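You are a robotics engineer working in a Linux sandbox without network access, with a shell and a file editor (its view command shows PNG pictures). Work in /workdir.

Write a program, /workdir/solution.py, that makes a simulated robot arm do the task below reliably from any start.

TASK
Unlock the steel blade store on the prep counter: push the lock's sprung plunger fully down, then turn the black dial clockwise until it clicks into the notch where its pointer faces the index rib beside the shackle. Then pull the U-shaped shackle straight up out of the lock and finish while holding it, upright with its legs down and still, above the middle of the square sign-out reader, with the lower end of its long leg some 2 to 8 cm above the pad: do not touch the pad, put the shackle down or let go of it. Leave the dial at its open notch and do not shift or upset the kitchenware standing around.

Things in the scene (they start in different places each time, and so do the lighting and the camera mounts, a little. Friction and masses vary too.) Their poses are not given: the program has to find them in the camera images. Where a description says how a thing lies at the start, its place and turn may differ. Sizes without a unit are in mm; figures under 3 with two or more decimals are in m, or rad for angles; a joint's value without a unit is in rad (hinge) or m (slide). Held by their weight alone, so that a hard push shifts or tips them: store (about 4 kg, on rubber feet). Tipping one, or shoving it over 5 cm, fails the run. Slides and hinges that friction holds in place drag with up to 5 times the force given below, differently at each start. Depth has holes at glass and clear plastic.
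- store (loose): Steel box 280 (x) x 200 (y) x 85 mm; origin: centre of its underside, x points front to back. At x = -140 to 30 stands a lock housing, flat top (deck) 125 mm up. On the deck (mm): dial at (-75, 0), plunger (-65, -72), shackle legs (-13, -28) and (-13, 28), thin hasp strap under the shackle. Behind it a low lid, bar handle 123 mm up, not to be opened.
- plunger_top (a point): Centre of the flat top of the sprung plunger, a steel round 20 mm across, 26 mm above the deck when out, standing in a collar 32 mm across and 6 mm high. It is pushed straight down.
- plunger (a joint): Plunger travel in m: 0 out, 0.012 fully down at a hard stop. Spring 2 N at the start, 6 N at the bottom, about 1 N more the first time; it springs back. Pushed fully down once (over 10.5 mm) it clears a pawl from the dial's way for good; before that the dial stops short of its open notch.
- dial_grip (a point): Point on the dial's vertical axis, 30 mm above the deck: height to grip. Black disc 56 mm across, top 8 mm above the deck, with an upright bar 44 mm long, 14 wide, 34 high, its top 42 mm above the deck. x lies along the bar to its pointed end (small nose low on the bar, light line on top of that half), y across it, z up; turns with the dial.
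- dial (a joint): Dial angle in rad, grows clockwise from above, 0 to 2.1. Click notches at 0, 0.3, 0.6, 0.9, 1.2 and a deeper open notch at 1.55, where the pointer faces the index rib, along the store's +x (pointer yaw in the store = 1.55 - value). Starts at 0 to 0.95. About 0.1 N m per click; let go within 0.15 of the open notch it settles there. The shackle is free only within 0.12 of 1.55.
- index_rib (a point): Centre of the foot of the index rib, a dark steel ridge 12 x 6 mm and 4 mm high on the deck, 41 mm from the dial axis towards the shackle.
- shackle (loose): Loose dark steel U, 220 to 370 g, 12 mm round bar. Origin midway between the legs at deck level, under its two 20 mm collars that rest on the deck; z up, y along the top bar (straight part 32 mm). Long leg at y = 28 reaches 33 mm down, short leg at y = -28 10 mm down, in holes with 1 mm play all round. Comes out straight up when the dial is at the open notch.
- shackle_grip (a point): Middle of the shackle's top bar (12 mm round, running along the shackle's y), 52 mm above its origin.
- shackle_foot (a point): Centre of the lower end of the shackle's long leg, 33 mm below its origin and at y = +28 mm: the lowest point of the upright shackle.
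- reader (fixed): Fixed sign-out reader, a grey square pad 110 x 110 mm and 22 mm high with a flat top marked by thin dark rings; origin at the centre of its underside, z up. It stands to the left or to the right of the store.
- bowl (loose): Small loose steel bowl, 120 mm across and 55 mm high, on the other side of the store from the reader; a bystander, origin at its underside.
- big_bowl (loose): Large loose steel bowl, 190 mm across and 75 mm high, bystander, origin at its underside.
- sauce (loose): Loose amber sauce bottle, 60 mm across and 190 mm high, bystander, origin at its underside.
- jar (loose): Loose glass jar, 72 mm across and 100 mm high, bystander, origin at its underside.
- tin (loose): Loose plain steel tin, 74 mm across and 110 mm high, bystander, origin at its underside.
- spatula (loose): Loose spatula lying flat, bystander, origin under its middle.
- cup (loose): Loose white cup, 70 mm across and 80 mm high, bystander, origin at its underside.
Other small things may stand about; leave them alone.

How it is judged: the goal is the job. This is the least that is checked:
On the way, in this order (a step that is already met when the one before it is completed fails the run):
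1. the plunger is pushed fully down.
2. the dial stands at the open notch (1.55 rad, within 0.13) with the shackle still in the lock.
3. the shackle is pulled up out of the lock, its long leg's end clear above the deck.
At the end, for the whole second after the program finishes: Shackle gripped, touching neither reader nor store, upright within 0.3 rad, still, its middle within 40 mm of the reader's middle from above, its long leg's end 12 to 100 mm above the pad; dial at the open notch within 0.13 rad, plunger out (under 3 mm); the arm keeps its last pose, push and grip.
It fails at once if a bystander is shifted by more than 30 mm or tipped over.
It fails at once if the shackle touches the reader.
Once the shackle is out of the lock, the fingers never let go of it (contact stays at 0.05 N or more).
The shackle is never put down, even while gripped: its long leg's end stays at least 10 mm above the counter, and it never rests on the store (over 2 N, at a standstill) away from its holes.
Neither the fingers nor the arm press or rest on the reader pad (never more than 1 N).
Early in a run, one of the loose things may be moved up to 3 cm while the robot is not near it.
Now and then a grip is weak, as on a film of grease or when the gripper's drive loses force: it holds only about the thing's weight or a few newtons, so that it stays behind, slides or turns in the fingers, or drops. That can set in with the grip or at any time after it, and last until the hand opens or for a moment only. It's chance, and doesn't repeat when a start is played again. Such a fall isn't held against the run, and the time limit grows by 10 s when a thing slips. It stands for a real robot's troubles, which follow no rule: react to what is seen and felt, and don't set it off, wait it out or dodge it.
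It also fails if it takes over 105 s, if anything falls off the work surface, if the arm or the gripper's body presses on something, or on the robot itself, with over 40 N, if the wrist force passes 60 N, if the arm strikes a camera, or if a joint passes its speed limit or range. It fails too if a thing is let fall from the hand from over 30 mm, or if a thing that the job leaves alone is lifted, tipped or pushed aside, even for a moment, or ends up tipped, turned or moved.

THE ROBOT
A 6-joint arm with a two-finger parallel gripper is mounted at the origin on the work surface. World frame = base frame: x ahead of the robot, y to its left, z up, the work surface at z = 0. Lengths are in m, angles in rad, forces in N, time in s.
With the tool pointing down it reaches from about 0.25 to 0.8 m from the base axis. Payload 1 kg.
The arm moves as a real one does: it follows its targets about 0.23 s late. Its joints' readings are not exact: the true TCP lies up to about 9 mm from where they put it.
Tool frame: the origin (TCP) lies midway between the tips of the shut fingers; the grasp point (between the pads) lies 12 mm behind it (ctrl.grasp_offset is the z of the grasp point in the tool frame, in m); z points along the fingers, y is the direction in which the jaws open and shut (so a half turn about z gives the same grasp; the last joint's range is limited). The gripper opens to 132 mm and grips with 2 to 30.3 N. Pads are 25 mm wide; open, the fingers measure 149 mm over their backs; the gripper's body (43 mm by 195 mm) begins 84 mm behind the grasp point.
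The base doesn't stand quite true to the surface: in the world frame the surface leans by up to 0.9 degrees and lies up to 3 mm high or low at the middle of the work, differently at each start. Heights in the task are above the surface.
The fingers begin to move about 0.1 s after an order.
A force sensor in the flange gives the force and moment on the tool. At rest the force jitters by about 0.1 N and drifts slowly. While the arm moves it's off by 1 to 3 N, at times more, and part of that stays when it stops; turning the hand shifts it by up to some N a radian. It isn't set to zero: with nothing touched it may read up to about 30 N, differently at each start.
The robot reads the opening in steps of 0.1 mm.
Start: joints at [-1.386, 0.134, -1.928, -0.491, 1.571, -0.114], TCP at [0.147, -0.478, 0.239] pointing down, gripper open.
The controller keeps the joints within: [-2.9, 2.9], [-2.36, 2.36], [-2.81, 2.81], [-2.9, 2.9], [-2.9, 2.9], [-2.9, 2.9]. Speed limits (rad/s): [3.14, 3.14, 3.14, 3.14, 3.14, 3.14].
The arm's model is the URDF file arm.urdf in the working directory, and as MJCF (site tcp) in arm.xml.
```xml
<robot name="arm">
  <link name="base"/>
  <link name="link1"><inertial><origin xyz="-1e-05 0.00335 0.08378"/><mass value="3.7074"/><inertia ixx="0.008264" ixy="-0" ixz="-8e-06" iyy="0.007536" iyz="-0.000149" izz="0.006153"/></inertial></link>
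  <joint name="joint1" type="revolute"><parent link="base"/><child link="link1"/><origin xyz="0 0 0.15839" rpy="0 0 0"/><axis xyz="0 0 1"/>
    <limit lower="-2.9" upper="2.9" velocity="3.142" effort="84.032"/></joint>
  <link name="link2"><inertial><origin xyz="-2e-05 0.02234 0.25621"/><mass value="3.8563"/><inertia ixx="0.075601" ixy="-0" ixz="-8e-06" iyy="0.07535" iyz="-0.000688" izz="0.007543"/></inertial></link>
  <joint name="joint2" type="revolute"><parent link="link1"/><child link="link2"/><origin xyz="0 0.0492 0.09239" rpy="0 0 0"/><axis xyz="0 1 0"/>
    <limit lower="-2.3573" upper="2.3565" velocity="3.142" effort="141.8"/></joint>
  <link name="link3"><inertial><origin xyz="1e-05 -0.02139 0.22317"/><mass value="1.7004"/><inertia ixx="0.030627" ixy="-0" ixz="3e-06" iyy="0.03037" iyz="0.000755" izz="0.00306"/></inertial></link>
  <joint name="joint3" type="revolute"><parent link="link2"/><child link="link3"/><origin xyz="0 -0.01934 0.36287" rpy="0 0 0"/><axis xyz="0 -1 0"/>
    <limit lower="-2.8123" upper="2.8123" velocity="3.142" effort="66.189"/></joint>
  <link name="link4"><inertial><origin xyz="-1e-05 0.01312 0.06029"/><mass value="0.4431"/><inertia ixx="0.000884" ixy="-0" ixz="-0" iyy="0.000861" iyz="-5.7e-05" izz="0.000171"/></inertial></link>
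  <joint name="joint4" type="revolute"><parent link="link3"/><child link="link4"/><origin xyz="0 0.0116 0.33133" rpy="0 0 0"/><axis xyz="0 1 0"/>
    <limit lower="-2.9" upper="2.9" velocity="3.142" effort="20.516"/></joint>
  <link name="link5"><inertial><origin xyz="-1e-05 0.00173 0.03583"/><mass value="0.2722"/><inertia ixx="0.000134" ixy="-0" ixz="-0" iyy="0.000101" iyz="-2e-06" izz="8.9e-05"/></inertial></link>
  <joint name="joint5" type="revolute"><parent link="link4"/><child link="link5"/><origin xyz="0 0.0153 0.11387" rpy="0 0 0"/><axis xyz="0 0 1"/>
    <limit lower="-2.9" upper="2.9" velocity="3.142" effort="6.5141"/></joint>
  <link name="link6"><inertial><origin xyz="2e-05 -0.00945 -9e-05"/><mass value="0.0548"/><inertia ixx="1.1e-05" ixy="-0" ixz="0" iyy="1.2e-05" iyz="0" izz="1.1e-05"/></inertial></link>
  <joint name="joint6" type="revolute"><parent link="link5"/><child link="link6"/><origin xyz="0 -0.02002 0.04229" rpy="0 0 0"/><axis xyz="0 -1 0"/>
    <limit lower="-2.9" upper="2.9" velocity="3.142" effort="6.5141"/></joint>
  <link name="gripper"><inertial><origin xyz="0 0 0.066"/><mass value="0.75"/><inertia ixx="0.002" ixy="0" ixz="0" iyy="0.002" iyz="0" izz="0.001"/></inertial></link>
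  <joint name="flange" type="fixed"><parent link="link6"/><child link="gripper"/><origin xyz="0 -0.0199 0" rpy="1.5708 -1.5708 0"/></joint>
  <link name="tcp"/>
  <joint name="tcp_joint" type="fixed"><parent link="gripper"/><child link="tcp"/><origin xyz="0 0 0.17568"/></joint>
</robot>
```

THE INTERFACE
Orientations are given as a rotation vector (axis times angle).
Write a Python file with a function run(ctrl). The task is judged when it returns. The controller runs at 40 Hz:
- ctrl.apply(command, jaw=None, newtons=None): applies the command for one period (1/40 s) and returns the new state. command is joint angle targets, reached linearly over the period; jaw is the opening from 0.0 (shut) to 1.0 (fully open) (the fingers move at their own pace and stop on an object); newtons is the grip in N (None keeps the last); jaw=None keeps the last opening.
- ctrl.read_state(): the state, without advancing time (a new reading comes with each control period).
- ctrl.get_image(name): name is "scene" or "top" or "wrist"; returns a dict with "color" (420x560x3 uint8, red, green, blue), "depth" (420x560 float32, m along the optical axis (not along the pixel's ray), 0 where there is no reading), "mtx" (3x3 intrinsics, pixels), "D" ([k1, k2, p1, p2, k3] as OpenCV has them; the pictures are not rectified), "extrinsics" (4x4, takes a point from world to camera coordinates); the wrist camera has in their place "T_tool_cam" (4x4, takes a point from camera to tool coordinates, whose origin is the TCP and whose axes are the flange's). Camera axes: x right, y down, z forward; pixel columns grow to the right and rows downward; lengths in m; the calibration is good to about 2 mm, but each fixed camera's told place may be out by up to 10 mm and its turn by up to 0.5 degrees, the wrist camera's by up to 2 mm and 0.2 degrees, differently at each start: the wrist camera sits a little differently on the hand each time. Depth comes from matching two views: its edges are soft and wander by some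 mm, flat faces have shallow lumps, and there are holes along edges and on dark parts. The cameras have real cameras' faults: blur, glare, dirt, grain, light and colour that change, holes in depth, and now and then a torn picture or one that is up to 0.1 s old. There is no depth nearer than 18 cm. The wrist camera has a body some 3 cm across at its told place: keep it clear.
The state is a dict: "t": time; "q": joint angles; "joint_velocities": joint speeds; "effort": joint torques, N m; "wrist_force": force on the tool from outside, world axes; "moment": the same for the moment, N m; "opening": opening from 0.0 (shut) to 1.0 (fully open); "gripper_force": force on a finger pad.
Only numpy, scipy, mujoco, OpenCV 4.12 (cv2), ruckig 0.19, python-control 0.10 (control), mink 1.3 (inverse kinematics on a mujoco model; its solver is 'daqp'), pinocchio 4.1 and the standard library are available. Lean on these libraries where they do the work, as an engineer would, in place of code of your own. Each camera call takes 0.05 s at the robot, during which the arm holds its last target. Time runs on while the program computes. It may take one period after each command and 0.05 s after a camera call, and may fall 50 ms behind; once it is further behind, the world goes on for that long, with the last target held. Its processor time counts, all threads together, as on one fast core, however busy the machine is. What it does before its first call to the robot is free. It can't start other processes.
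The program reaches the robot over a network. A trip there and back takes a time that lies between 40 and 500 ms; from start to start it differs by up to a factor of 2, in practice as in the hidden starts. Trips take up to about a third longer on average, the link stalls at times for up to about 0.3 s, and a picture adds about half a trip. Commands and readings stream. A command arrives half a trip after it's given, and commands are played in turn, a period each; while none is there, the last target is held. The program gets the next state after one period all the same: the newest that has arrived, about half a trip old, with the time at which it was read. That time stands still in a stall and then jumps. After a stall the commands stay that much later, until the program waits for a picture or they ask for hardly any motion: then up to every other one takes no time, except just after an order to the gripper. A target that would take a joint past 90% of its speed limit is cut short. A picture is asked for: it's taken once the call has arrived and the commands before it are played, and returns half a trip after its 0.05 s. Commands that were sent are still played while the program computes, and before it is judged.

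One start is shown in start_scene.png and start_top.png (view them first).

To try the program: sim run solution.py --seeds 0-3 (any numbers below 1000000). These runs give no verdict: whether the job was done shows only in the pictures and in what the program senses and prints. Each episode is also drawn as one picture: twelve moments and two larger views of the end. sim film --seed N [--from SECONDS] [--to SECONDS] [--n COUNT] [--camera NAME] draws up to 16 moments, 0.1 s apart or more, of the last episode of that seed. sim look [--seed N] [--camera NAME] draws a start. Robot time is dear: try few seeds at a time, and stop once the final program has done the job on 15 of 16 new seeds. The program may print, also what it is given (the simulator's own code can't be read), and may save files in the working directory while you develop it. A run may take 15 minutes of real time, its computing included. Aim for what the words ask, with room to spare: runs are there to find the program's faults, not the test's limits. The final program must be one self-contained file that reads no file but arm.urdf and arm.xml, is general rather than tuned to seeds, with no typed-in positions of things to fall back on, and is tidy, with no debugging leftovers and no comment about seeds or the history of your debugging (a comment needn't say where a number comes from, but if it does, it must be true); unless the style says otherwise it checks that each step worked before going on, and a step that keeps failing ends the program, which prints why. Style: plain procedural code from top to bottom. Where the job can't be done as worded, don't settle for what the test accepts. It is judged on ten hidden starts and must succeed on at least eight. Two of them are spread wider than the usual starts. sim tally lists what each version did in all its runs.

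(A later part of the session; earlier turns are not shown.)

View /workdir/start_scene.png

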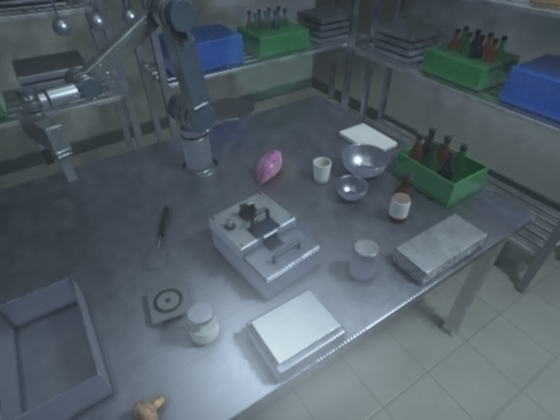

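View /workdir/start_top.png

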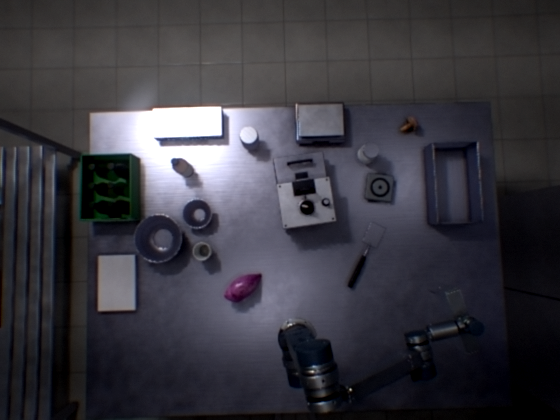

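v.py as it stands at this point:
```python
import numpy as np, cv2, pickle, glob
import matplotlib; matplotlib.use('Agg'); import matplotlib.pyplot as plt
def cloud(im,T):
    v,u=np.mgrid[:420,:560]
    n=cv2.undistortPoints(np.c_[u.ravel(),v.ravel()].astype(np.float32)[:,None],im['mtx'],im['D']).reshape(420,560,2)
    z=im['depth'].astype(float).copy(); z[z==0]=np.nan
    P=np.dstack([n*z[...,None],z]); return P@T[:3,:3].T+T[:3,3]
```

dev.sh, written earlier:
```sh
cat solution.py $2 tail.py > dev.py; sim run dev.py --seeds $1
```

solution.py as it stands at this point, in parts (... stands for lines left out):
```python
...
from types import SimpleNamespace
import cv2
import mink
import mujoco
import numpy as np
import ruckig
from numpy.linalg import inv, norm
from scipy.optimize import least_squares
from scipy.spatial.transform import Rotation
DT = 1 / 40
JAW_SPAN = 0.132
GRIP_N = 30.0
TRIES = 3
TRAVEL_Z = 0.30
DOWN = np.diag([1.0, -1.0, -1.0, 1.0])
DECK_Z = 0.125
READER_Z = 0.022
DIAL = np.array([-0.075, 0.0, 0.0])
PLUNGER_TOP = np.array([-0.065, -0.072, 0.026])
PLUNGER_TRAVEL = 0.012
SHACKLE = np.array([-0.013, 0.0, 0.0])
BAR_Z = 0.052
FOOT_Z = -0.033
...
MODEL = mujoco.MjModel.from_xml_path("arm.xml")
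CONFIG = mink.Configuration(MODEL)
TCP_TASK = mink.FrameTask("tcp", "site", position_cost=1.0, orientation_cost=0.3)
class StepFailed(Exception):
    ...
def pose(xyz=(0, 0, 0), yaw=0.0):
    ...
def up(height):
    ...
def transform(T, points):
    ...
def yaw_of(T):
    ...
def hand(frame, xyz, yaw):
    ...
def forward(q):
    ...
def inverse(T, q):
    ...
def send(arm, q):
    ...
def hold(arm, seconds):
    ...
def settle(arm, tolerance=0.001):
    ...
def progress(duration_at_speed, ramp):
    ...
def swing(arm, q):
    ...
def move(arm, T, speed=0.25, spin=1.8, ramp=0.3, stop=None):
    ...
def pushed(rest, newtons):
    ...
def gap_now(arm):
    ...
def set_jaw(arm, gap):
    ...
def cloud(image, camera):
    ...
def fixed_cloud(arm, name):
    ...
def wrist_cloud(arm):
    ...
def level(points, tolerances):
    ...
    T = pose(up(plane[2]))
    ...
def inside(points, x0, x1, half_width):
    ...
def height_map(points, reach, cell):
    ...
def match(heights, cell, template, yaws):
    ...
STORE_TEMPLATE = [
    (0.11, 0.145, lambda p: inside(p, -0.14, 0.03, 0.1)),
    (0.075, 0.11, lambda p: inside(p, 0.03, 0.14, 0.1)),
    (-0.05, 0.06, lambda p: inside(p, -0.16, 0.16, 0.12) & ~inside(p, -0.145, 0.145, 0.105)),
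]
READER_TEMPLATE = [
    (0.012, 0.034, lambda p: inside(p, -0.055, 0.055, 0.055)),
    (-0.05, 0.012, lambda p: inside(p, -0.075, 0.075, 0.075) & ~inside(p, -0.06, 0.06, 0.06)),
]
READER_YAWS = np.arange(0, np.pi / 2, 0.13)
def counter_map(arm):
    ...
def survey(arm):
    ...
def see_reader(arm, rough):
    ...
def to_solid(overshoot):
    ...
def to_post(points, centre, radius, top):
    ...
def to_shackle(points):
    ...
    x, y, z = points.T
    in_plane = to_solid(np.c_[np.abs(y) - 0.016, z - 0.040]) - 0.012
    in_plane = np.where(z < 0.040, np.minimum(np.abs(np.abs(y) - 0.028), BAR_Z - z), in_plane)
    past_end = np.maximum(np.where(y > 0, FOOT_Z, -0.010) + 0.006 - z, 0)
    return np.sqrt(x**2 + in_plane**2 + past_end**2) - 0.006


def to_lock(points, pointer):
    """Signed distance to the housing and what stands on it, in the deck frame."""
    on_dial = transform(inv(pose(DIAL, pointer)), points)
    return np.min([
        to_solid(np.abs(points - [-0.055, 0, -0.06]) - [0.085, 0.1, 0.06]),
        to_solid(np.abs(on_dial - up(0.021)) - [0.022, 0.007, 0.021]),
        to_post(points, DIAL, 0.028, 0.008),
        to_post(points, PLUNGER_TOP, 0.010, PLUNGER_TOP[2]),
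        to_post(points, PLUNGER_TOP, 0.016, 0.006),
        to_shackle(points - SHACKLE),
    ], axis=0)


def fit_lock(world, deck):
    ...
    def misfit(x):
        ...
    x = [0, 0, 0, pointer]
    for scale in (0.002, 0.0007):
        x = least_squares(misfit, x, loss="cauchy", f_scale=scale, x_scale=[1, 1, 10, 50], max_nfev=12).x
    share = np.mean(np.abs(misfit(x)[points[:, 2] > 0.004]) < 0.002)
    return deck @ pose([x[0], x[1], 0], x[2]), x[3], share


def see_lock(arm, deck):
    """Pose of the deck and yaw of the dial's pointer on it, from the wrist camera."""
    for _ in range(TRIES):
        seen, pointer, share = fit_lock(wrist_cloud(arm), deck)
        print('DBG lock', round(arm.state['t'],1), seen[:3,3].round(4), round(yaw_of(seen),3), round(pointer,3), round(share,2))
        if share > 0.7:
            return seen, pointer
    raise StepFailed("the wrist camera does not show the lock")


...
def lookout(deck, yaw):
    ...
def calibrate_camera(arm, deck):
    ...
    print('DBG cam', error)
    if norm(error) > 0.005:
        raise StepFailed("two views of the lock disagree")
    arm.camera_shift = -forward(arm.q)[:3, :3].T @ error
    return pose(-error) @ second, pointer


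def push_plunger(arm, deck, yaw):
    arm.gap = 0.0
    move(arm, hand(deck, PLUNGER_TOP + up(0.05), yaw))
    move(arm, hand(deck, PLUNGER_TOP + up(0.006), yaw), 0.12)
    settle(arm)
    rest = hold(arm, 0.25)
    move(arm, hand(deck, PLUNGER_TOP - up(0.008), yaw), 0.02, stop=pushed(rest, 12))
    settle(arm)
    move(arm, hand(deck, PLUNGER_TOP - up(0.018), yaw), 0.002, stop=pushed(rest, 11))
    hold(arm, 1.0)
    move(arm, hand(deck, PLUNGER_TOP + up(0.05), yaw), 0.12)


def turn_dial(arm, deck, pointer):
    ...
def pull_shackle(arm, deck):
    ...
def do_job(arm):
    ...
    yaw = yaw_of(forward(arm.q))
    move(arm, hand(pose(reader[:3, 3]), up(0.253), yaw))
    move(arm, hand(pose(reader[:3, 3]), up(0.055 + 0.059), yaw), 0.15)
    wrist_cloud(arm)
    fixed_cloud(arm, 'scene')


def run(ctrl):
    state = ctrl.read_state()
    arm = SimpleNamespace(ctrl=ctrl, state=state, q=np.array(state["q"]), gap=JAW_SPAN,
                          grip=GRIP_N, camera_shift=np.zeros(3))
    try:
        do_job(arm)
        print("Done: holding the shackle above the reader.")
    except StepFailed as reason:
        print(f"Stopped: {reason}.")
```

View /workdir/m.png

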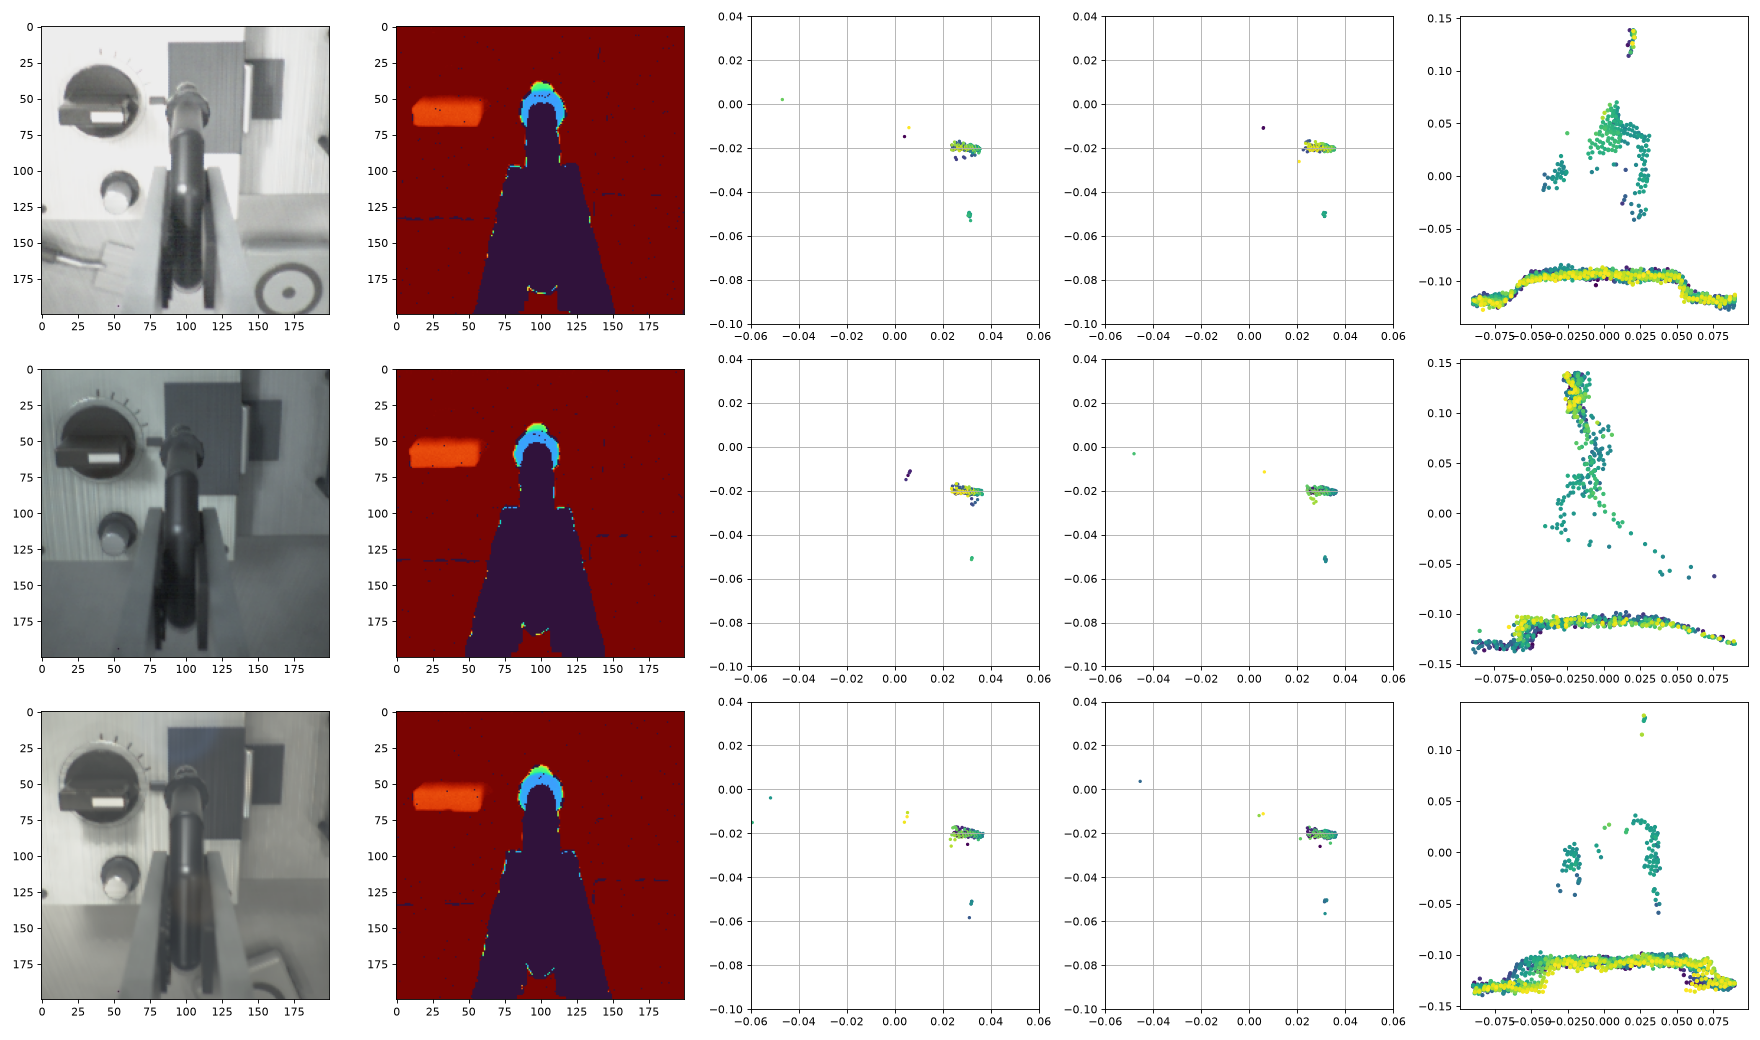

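```bash
cd /workdir; python - <<'E'
s=open('solution.py').read()
a=s.index('def push_plunger'); b=s.index('def run(ctrl)')
s=s[:a]+'''def inspect_lock(arm, deck):
    move(arm, lookout(deck, np.pi / 2))
    return see_lock(arm, deck)


def push_plunger(arm, deck, yaw):
    """Push the plunger with the shut fingers. Return whether its hard stop was felt."""
    arm.gap = 0.0
    above = hand(deck, PLUNGER_TOP + up(0.05), yaw)
    move(arm, above)
    move(arm, hand(deck, PLUNGER_TOP + up(0.007), yaw), 0.12)
    settle(arm, 0.002)
    rest = hold(arm, 0.25)

    def at_stop(state):
        return state["wrist_force"][2] - rest[2] > 10.5

    if move(arm, hand(deck, PLUNGER_TOP - up(0.009), yaw), 0.015, stop=at_stop):
        settle(arm, 0.002)
        move(arm, hand(deck, PLUNGER_TOP - up(PLUNGER_TRAVEL + 0.006), yaw), 0.002, stop=at_stop)
    force = hold(arm, 0.4)[2] - rest[2]
    travel = PLUNGER_TOP[2] - transform(inv(deck), forward(arm.state["q"])[:3, 3])[2]
    print('DBG plunger', force, travel)
    move(arm, above, 0.12)
    return force > 9.5 and abs(travel - PLUNGER_TRAVEL) < 0.005


def reach_down(arm, T, clearance):
    """Lower the open fingers onto a grip. Return the resting force, or None if they met something."""
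    above = T @ pose(-up(clearance))
    move(arm, above)
    settle(arm, 0.01)
    clear = move(arm, T, 0.06, stop=pushed(hold(arm, 0.1), 8))
    if not clear:
        move(arm, above, 0.12)
        return None
    settle(arm, 0.002)
    return hold(arm, 0.2)


def turn_dial(arm, deck, pointer, grip):
    """Turn the pointer to the index rib. Return whether the dial met a stop on the way."""
    arm.gap, arm.grip = 0.034, grip
    spot = DIAL + up(0.018)
    rest = reach_down(arm, hand(deck, spot, pointer), 0.04)
    if rest is None:
        return False
    set_jaw(arm, 0.0)
    torque = arm.state["moment"][2]

    def blocked(state):
        return abs(state["moment"][2] - torque) > 0.7 or norm(state["wrist_force"] - rest) > 28

    turned = move(arm, hand(deck, spot, 0.0), spin=0.7, stop=blocked)
    settle(arm, 0.01)
    set_jaw(arm, 0.034)
    move(arm, forward(arm.q) @ pose(-up(0.055)), 0.12)
    return not turned


def unlock(arm, deck, pointer):
    """Push the plunger and turn the dial until it is seen at the open notch; return the deck."""
    pawl_cleared = False
    for attempt in range(TRIES + 1):
        pawl_cleared = pawl_cleared or push_plunger(arm, deck, pointer)
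        if pawl_cleared:
            pawl_cleared = not turn_dial(arm, deck, pointer, GRIP_N if attempt else GRIP_N / 2)
        arm.gap = JAW_SPAN
        deck, pointer = inspect_lock(arm, deck)
        if abs(pointer) < 0.09:
            return deck
    raise StepFailed("the dial does not reach the open notch")


def empty(state):
    return state["opening"] * JAW_SPAN < 0.005


def see_sag(arm):
    points = transform(inv(forward(arm.q)), wrist_cloud(arm))
    points = points[inside(points, 0.0, 0.06, 0.013) & (points[:, 2] > 0.005) & (points[:, 2] < 0.07)]
    print('DBG sag', round(arm.state['t'],1), len(points), np.median(points, axis=0).round(4) if len(points) else None, gap_now(arm))


def pull_shackle(arm, deck):
    yaw = np.pi / 2
    arm.gap, arm.grip = 0.028, GRIP_N
    rest = reach_down(arm, hand(deck, SHACKLE + up(0.027), yaw), 0.048)
    set_jaw(arm, 0.0)
    move(arm, hand(deck, SHACKLE + up(0.07), yaw), 0.025, stop=pushed(rest, 20))
    move(arm, hand(deck, SHACKLE + up(0.15), yaw), 0.12)
    see_sag(arm)


def do_job(arm):
    deck, reader = survey(arm)
    move(arm, pose(up(TRAVEL_Z - forward(arm.q)[2, 3])) @ forward(arm.q))
    swing(arm, inverse(hand(pose(reader[:3, 3]), up(TRAVEL_Z - READER_Z), yaw_of(deck)), arm.q))
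    reader = see_reader(arm, reader)
    swing(arm, inverse(pose(up(0.06)) @ lookout(deck, -np.pi / 2), arm.q))
    deck, pointer = calibrate_camera(arm, deck)
    deck = unlock(arm, deck, pointer)
    pull_shackle(arm, deck)
    yaw = yaw_of(forward(arm.q))
    move(arm, hand(pose(reader[:3, 3]), up(0.253), yaw))
    move(arm, hand(pose(reader[:3, 3]), up(0.06 + 0.06), yaw), 0.15)
    see_sag(arm)
    if empty(arm.state):
        print('DBG DROPPED')
        fixed_cloud(arm, 'scene');fixed_cloud(arm, 'top')


'''+s[b:]
open('solution.py','w').write(s)
E
sh dev.sh 3-10 | grep -v -e drawn -e survey
```

```text
seed 3: ran (41.66 s, 0.92 s of it while the program computed)
  peaks (forces smoothed over 0.04 s; joint_speed as a share of its limit): {'wrist_N': 23.44, 'joint_speed': 0.76}
  printed:
    DBG reader 0.95706713 [-0.00599945  0.00300009 -0.01198863]
    DBG lock 7.9 [ 0.5043 -0.043   0.1157] 0.08 0.847 0.94
    DBG lock 11.1 [ 0.5023 -0.0447  0.1157] 0.072 0.81 0.9
    DBG cam [-0.00099584 -0.00055821  0.        ]
    DBG plunger 14.77320441671355 0.012452549546263226
    DBG lock 28.4 [ 0.5038 -0.0449  0.1157] 0.057 0.013 0.93
    DBG sag 36.1 231 [0.0337 0.0004 0.0215] 0.010479878603945374
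    DBG sag 40.1 242 [0.0334 0.0004 0.0212] 0.010479878603945374
    Done: holding the shackle above the reader.
    LOG r2680546
seed 4: ran (38.58 s, 0.89 s of it while the program computed)
  peaks (forces smoothed over 0.04 s; joint_speed as a share of its limit): {'wrist_N': 20.63, 'joint_speed': 0.76}
  printed:
    DBG reader 0.9547683 [ 2.99979690e-03  2.24534417e-07 -1.66825728e-03]
    DBG lock 7.0 [ 0.5386 -0.0179  0.118 ] 0.265 1.04 0.94
    DBG lock 10.2 [ 0.5376 -0.0189  0.1183] 0.275 1.015 0.93
    DBG cam [-0.00040228 -0.00087077  0.        ]
    DBG plunger 13.803673855990288 0.009107539572878024
    DBG lock 25.5 [ 0.5378 -0.018   0.1182] 0.273 -0.009 0.92
    DBG sag 33.0 199 [ 0.0326 -0.0008  0.0211] 0.010479878603945374
    DBG sag 37.1 228 [0.0331 0.0001 0.0209] 0.010479878603945374
    Done: holding the shackle above the reader.
    LOG r2680405
seed 5: ran (42.03 s, 0.91 s of it while the program computed)
  peaks (forces smoothed over 0.04 s; joint_speed as a share of its limit): {'wrist_N': 22.46, 'joint_speed': 0.76}
  printed:
    DBG reader 0.96005976 [-5.99932865e-03 -3.45114325e-07 -9.90772301e-03]
    DBG lock 7.5 [ 0.5945 -0.0202  0.1148] -0.161 1.564 0.94
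    DBG lock 10.8 [ 0.5949 -0.0173  0.1151] -0.152 1.385 0.91
    DBG cam [0.00014325 0.00108107 0.        ]
    DBG plunger 13.939334084894881 0.01137400283613613
    DBG lock 28.7 [ 0.5951 -0.0186  0.115 ] -0.151 -0.01 0.93
    DBG sag 36.6 206 [ 0.034  -0.0012  0.0218] 0.010479878603945374
    DBG sag 40.5 215 [ 0.0342 -0.0005  0.0214] 0.010479878603945374
    Done: holding the shackle above the reader.
    LOG r2680607
seed 6: ran (40.84 s, 0.91 s of it while the program computed)
  peaks (forces smoothed over 0.04 s; joint_speed as a share of its limit): {'wrist_N': 19.61, 'joint_speed': 0.75}
  printed:
    DBG reader 0.953796 [-0.00599946  0.00599896 -0.00487884]
    DBG lock 7.6 [ 0.5488 -0.086   0.1207] 0.363 0.83 0.94
    DBG lock 10.7 [ 0.5491 -0.0887  0.1208] 0.348 0.827 0.92
    DBG cam [-5.52391456e-05 -8.31232013e-04  0.00000000e+00]
    DBG plunger 13.371658264884525 0.012943130768465098
    DBG lock 27.9 [ 0.5492 -0.0878  0.1208] 0.343 0.016 0.93
    DBG sag 35.3 235 [0.0328 0.0001 0.0217] 0.010479878603945374
    DBG sag 39.3 227 [ 0.0331 -0.0002  0.0214] 0.010479878603945374
    Done: holding the shackle above the reader.
    LOG r2680534
seed 7: ran (41.93 s, 0.84 s of it while the program computed)
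  peaks (forces smoothed over 0.04 s; joint_speed as a share of its limit): {'wrist_N': 23.38, 'joint_speed': 0.76}
  printed:
    DBG reader 0.96171784 [-0.00599844 -0.00299908 -0.00557667]
    DBG lock 7.9 [0.5719 0.1456 0.1211] -0.19 0.811 0.93
    DBG lock 11.2 [0.5694 0.1442 0.1214] -0.193 0.784 0.92
    DBG cam [-0.00123715 -0.00059333  0.        ]
    DBG plunger 14.34274181264077 0.013066954843896628
    DBG lock 29.0 [0.5706 0.1448 0.1212] -0.194 0.015 0.93
    DBG sag 36.7 207 [ 0.0345 -0.0002  0.0218] 0.010479878603945374
    DBG sag 40.4 219 [ 0.0343 -0.0007  0.0217] 0.010479878603945374
    Done: holding the shackle above the reader.
    LOG r2683608
seed 8: ran (40.03 s, 0.85 s of it while the program computed)
  peaks (forces smoothed over 0.04 s; joint_speed as a share of its limit): {'wrist_N': 20.57, 'joint_speed': 0.76}
  printed:
    DBG reader 0.95565295 [-0.01199843 -0.00299863 -0.0121646 ]
    DBG lock 7.6 [0.5941 0.1449 0.1168] -0.015 0.92 0.94
    DBG lock 10.7 [0.5922 0.1407 0.1172] -0.048 1.046 0.92
    DBG cam [-0.00090598 -0.00086564  0.        ]
    DBG plunger 13.3169359966041 0.012474662204461476
    DBG lock 27.9 [0.5933 0.1423 0.1171] -0.039 0.004 0.94
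    DBG sag 35.2 229 [0.0343 0.0022 0.023 ] 0.010479878603945374
    DBG sag 38.5 179 [0.0345 0.0004 0.0227] 0.010479878603945374
    Done: holding the shackle above the reader.
    LOG r2683754
seed 9: ran (39.53 s, 0.91 s of it while the program computed)
  peaks (forces smoothed over 0.04 s; joint_speed as a share of its limit): {'wrist_N': 19.94, 'joint_speed': 0.76}
  printed:
    DBG reader 0.9550203 [-0.00900027  0.01799719 -0.00878151]
    DBG lock 6.8 [ 0.5958 -0.0438  0.1164] 0.191 0.736 0.95
    DBG lock 10.0 [ 0.5966 -0.0467  0.1165] 0.156 0.776 0.92
    DBG cam [ 0.00018392 -0.00014019  0.        ]
    DBG plunger 13.46685195970921 0.011621012792039118
    DBG lock 26.6 [ 0.5964 -0.046   0.1164] 0.154 -0.004 0.93
    DBG sag 34.0 219 [0.0326 0.0003 0.0214] 0.010479878603945374
    DBG sag 38.0 222 [ 0.0334 -0.0001  0.0213] 0.010479878603945374
    Done: holding the shackle above the reader.
    LOG r2683510
seed 10: ran (41.35 s, 0.96 s of it while the program computed)
  peaks (forces smoothed over 0.04 s; joint_speed as a share of its limit): {'wrist_N': 23.24, 'joint_speed': 0.76}
  printed:
    DBG reader 0.9552723 [-5.99933524e-03  4.79406474e-07 -1.65746504e-02]
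    DBG lock 8.0 [0.5415 0.0441 0.1177] -0.224 1.095 0.94
    DBG lock 11.3 [0.536  0.0404 0.1178] -0.246 1.051 0.92
    DBG cam [-0.00252481 -0.00105208  0.        ]
    DBG plunger 14.148714537372404 0.010780162670067737
    DBG lock 28.3 [0.5383 0.0409 0.1176] -0.257 0.013 0.94
    DBG sag 36.1 223 [ 0.0346 -0.0004  0.0214] 0.010479878603945374
    DBG sag 39.8 237 [0.0342 0.0003 0.0211] 0.010479878603945374
    Done: holding the shackle above the reader.
    LOG r2683870
8 run
```

```bash
cd /workdir; cat > a3.py <<'E'
from v import *
import solution as S, time, sys
from numpy.linalg import inv
fig,ax=plt.subplots(4,6,figsize=(24,16)); k=0; E=[]
for n in sorted(glob.glob('data/r26[678]*.pkl')):
    L,I=pickle.load(open(n,'rb')); o=[]
    for j,(_,im,s) in enumerate(I[3:6]):
        T=S.forward(s['q']); W=S.cloud(im,T@im['T_tool_cam'])
        d=T@S.DOWN@inv(S.pose([-.055,0,.1],np.pi/2 if j else -np.pi/2))
        t=time.time(); d2,p,sh=S.fit_lock(W,d); t=time.time()-t
        o.append([S.yaw_of(d2),p,sh,t])
        if n[5:13] in('r2680607','r2683754','r2683510','r2670016'):
            P=S.transform(inv(d2),W); P=P[S.inside(P,-.16,.05,.12)&(P[:,2]>-.004)&(P[:,2]<.065)]; P=P[P[:,2].argsort()]
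            a=ax.flat[k]; a.scatter(P[:,0],P[:,1],c=P[:,2],s=3,cmap='turbo'); a.plot([-.14,.03,.03,-.14,-.14],[.1,.1,-.1,-.1,.1],'r',lw=.7); a.set_aspect(1)
            B=S.transform(S.pose(S.DIAL,p),np.array([[22,7,0],[22,-7,0],[-22,-7,0],[-22,7,0],[22,7,0]])/1e3); a.plot(B[:,0],B[:,1],'k')
            ax.flat[k+1].imshow(im['color'][80:330,150:410]); k+=2
    o=np.array(o); print(n,o.T.round(3).tolist()); E.append([o[:,0].std(),(o[0,:2].sum()-o[1,:2].sum()),o[2,1]])
print(np.sqrt((np.array(E)**2).mean(0)))
plt.tight_layout(); plt.savefig('m.png',dpi=80)
E
python a3.py
```

View /workdir/m.png

```text
data/r2669904.pkl [[0.33, 0.317, 0.313], [0.99, 0.948, 0.006], [0.936, 0.919, 0.924], [0.166, 0.15, 0.136]]
data/r2669937.pkl [[-0.314, -0.335, -0.339], [0.98, 0.945, -0.006], [0.941, 0.922, 0.935], [0.16, 0.167, 0.147]]
data/r2670016.pkl [[-0.281, -0.291, -0.291], [1.262, 1.148, -0.005], [0.936, 0.935, 0.931], [0.18, 0.142, 0.15]]
data/r2680405.pkl [[0.273, 0.274, 0.276], [1.016, 0.997, -0.014], [0.949, 0.917, 0.923], [0.15, 0.146, 0.15]]
data/r2680534.pkl [[0.365, 0.346, 0.341], [0.835, 0.843, 0.016], [0.943, 0.905, 0.93], [0.168, 0.163, 0.172]]
data/r2680546.pkl [[0.068, 0.067, 0.055], [0.861, 0.835, 0.014], [0.938, 0.916, 0.924], [0.14, 0.169, 0.165]]
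data/r2680607.pkl [[-0.156, -0.151, -0.15], [1.529, 1.369, -0.011], [0.941, 0.914, 0.935], [0.148, 0.165, 0.147]]
data/r2683510.pkl [[0.187, 0.157, 0.158], [0.737, 0.779, -0.008], [0.941, 0.93, 0.929], [0.145, 0.135, 0.157]]
data/r2683608.pkl [[-0.181, -0.193, -0.197], [0.796, 0.777, 0.016], [0.932, 0.923, 0.928], [0.17, 0.138, 0.165]]
data/r2683754.pkl [[-0.015, -0.047, -0.04], [0.926, 1.045, 0.006], [0.936, 0.922, 0.938], [0.166, 0.149, 0.155]]
data/r2683870.pkl [[-0.228, -0.258, -0.252], [1.139, 1.273, 0.006], [0.936, 0.925, 0.932], [0.144, 0.13, 0.141]]
[0.00925375 0.07751936 0.01078532]
```

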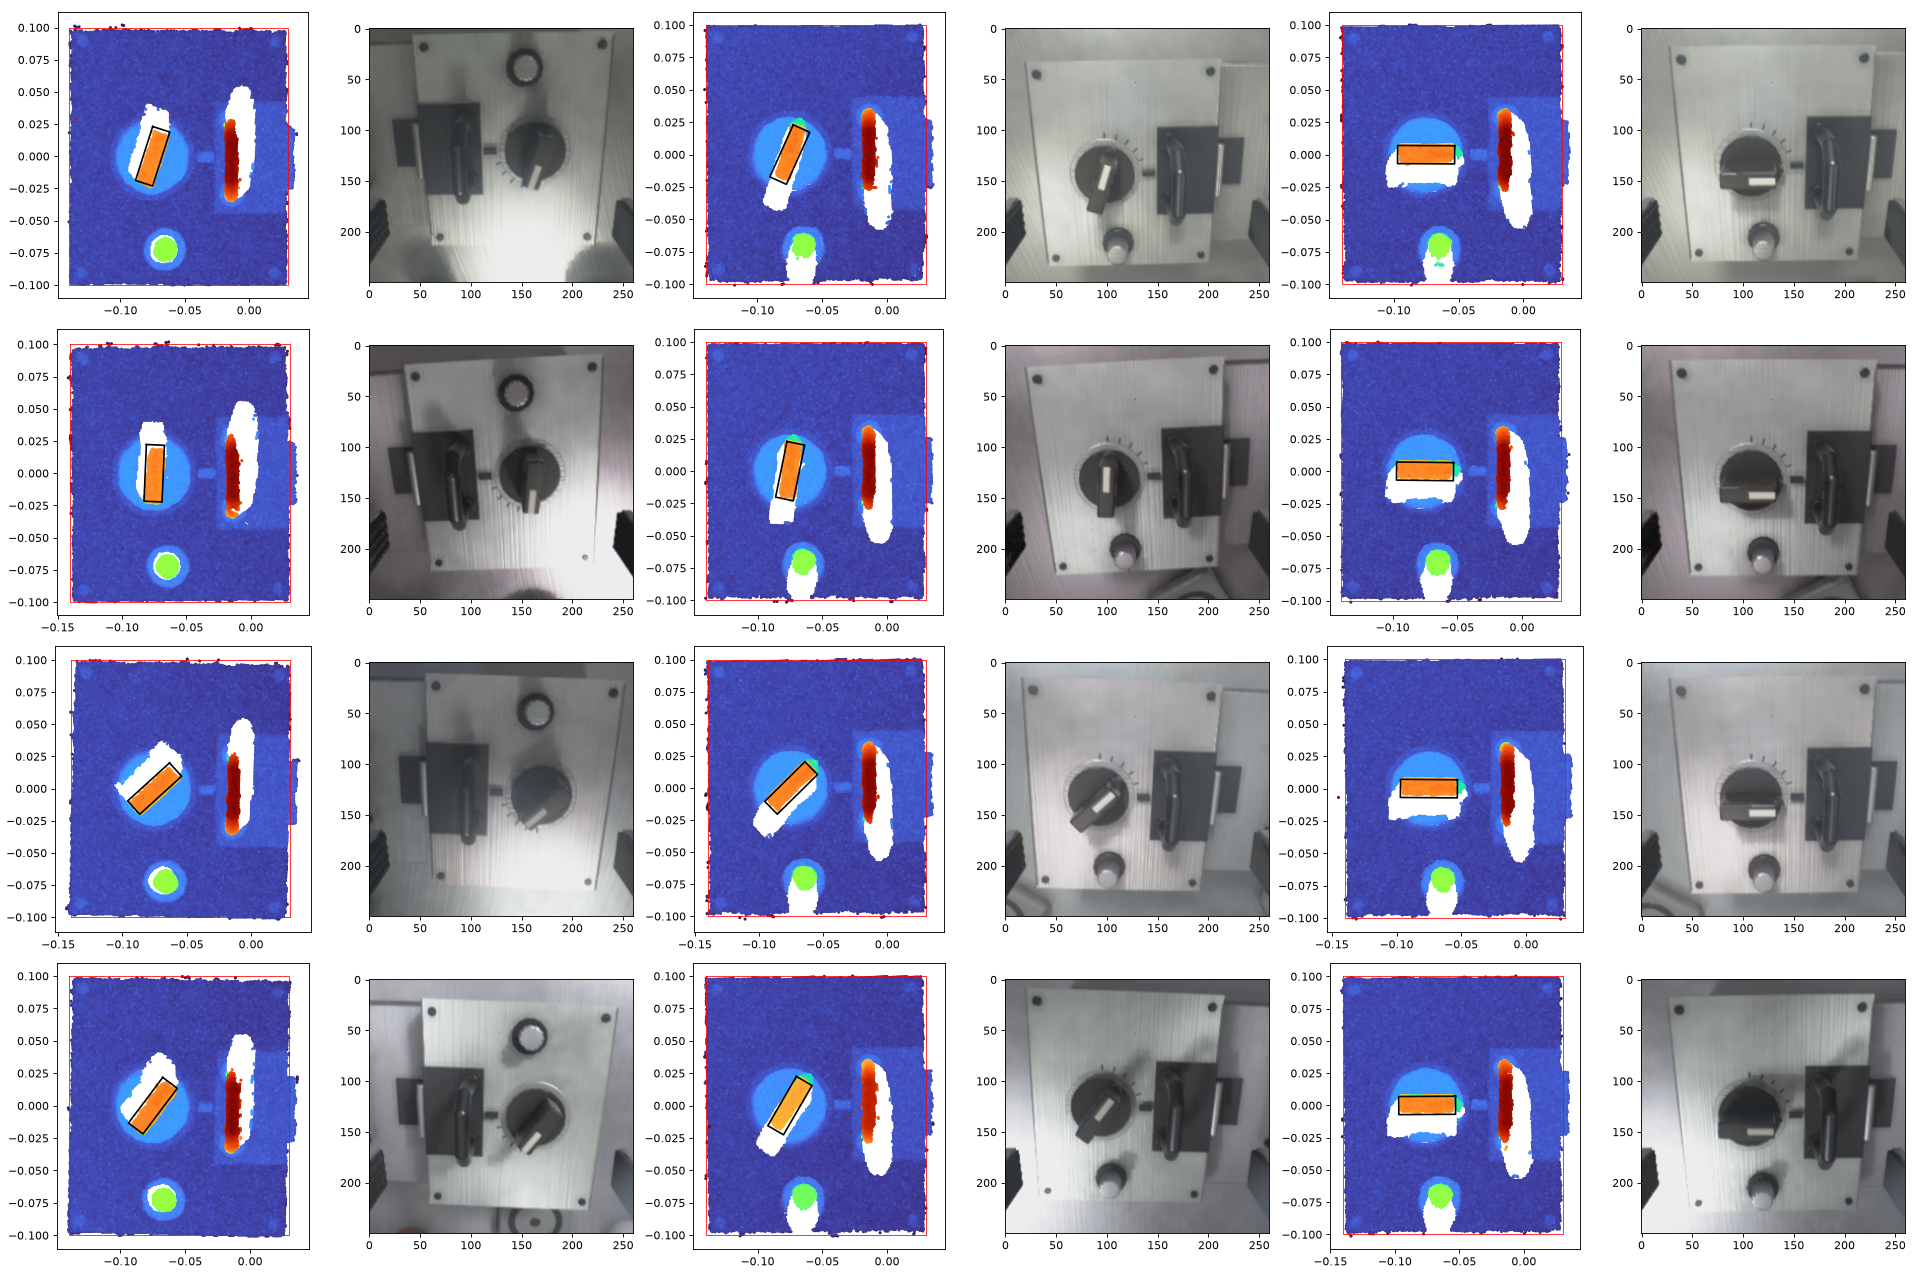

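```bash
cd /workdir; python - <<'E'
s=open('solution.py').read()
a=s.index('def to_lock'); b=s.index('def see_lock')
s=s[:a]+'''def fit_deck(world, rough):
    """Pose of the deck from wrist points: its plane, then its place, then its exact outline."""
    points = transform(inv(rough), world)
    deck = rough @ level(points[inside(points, -0.13, 0.02, 0.09) & (np.abs(points[:, 2]) < 0.025)],
                         (0.006, 0.003, 0.0015, 0.001))
    heights = height_map(transform(inv(deck), world) + up(DECK_Z), 0.21, 0.004)
    deck = deck @ match(heights, 0.004, STORE_TEMPLATE, np.arange(-0.2, 0.21, 0.05))[0]

    points = transform(inv(deck), world)
    points = points[inside(points, -0.15, 0.04, 0.11) & (np.abs(points[:, 2]) < 0.002)]
    rim = []
    for along, strips in ((0, np.arange(-0.13, 0.02, 0.004)), (1, np.arange(-0.09, 0.09, 0.004))):
        for start in strips:
            strip = points[(points[:, along] >= start) & (points[:, along] < start + 0.004)]
            if len(strip):
                rim += [strip[strip[:, 1 - along].argmin()], strip[strip[:, 1 - along].argmax()]]
    rim = np.reshape(rim, (-1, 3))
    rim = rim[~inside(rim, -0.05, 0.05, 0.045)]  # the hasp hides this stretch of the edge

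    def misfit(x):
        local = transform(inv(pose([x[0], x[1], 0], x[2])), rim)[:, :2]
        return to_solid(np.abs(local - [-0.055, 0]) - [0.085, 0.1]) - x[3]

    x = np.zeros(4)
    for scale in (0.003, 0.0007):
        x = least_squares(misfit, x, loss="cauchy", f_scale=scale, x_scale=[1, 1, 10, 1]).x
    return deck @ pose([x[0], x[1], 0], x[2]), np.mean(np.abs(misfit(x)) < 0.002)


def fit_pointer(points):
    """Yaw of the dial's pointer from points in the deck frame, or None if its bar is not seen whole."""
    bar = points[(norm(points[:, :2] - DIAL[:2], axis=1) < 0.028) & (np.abs(points[:, 2] - 0.042) < 0.002)]
    if len(bar) < 150:
        return None
    spread, axes = np.linalg.eigh(np.cov(bar[:, :2].T))
    if spread[1] < 4 * spread[0]:
        return None
    # The pointer's yaw lies between -0.55 and 1.55, which tells the bar's ends apart.
    return (np.arctan2(axes[1, 1], axes[0, 1]) + 1.07) % np.pi - 1.07


'''+s[b:]
s=s.replace('''        seen, pointer, share = fit_lock(wrist_cloud(arm), deck)
''','''        points = wrist_cloud(arm)
        seen, share = fit_deck(points, deck)
        pointer = fit_pointer(transform(inv(seen), points))
''').replace("round(pointer,3), round","pointer, round").replace("if share > 0.7:","if share > 0.6 and pointer is not None:")
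open('solution.py','w').write(s)
E
cat > a3.py <<'E'
from v import *
import solution as S, time, sys
from numpy.linalg import inv
E=[];G=[]
for n in sorted(glob.glob('data/r26[678]*.pkl')):
    L,I=pickle.load(open(n,'rb')); o=[]
    for j,(_,im,s) in enumerate(I[3:6]):
        T=S.forward(s['q']); C=T@im['T_tool_cam']; W=S.cloud(im,C)
        d=T@S.DOWN@inv(S.pose([-.055,0,.1],np.pi/2 if j else -np.pi/2))
        t=time.time(); d2,sh=S.fit_deck(W,d); p=S.fit_pointer(S.transform(inv(d2),W)); t=time.time()-t
        o.append([S.yaw_of(d2),p,sh,t])
        Ci=inv(C)@d2; g=np.arange(-.008,.00801,.00025); X,Y=np.meshgrid(g,g,indexing='ij'); e=[]
        for sx,sy in((-.13,.09),(-.13,-.09),(.02,.09),(.02,-.09)):
            uv=cv2.projectPoints(S.transform(Ci,np.c_[X.ravel()+sx,Y.ravel()+sy,0*X.ravel()+.001]),np.zeros(3),np.zeros(3),im['mtx'],im['D'])[0].reshape(*X.shape,2).astype(np.float32)
            J=cv2.remap(im['color'].mean(2).astype(np.float32),uv[...,0],uv[...,1],1); w=np.maximum((np.median(J)+J.min())/2-J,0)
            e.append([(w*X).sum()/w.sum(),(w*Y).sum()/w.sum()])
        G.append(np.median(e,0)*1e3)
    o=np.array(o); print(n,o.T.round(3).tolist(),im['T_tool_cam'][:3,3].round(4)); E.append([o[:,0].std(),(o[0,:2].sum()-o[1,:2].sum()),o[2,1]])
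print(np.sqrt((np.array(E)**2).mean(0))); G=np.reshape(G,(-1,3,2)); print(G.mean(0),G.std(0))
E
python a3.py
```

```text
data/r2669904.pkl [[0.317, 0.318, 0.318], [1.004, 1.001, 0.023], [0.986, 0.952, 0.972], [0.061, 0.059, 0.06]] [ 0.0801 -0.001  -0.155 ]
data/r2669937.pkl [[-0.333, -0.332, -0.336], [1.029, 0.998, 0.01], [1.0, 0.972, 0.972], [0.059, 0.058, 0.06]] [ 0.0801 -0.001  -0.155 ]
data/r2670016.pkl [[-0.284, -0.283, -0.283], [1.252, 1.254, -0.005], [1.0, 0.965, 0.958], [0.059, 0.062, 0.06]] [ 0.0801 -0.001  -0.155 ]
data/r2680405.pkl [[0.273, 0.274, 0.275], [1.022, 1.019, -0.002], [1.0, 0.965, 0.972], [0.059, 0.059, 0.058]] [ 0.0801 -0.001  -0.155 ]
data/r2680534.pkl [[0.345, 0.344, 0.344], [0.868, 0.873, 0.032], [0.993, 0.972, 0.972], [0.059, 0.059, 0.058]] [ 0.0801 -0.001  -0.155 ]
data/r2680546.pkl [[0.06, 0.061, 0.063], [0.867, 0.884, 0.006], [1.0, 0.972, 0.972], [0.057, 0.058, 0.058]] [ 0.0801 -0.001  -0.155 ]
data/r2680607.pkl [[-0.149, -0.15, -0.149], [1.452, 1.459, -0.005], [0.979, 0.958, 0.972], [0.058, 0.058, 0.06]] [ 0.0801 -0.001  -0.155 ]
data/r2683510.pkl [[0.166, 0.167, 0.169], [0.765, 0.769, -0.009], [0.993, 0.965, 0.965], [0.059, 0.06, 0.059]] [ 0.0801 -0.001  -0.155 ]
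data/r2683608.pkl [[-0.191, -0.186, -0.187], [0.805, 0.808, 0.005], [0.993, 0.944, 0.979], [0.059, 0.058, 0.059]] [ 0.0801 -0.001  -0.155 ]
data/r2683754.pkl [[-0.034, -0.035, -0.035], [0.958, 0.961, 0.004], [1.0, 0.979, 0.965], [0.059, 0.06, 0.06]] [ 0.0801 -0.001  -0.155 ]
data/r2683870.pkl [[-0.241, -0.243, -0.242], [1.131, 1.14, 0.015], [0.986, 0.972, 0.965], [0.061, 0.059, 0.061]] [ 0.0801 -0.001  -0.155 ]
[0.00105199 0.01143382 0.01371438]
[[ 0.04406418  0.27944707]
 [-0.32643359 -0.45899334]
 [-0.30438072 -0.51523796]] [[0.20679835 0.18584387]
 [0.21224934 0.13203392]
 [0.13470975 0.20565086]]
```

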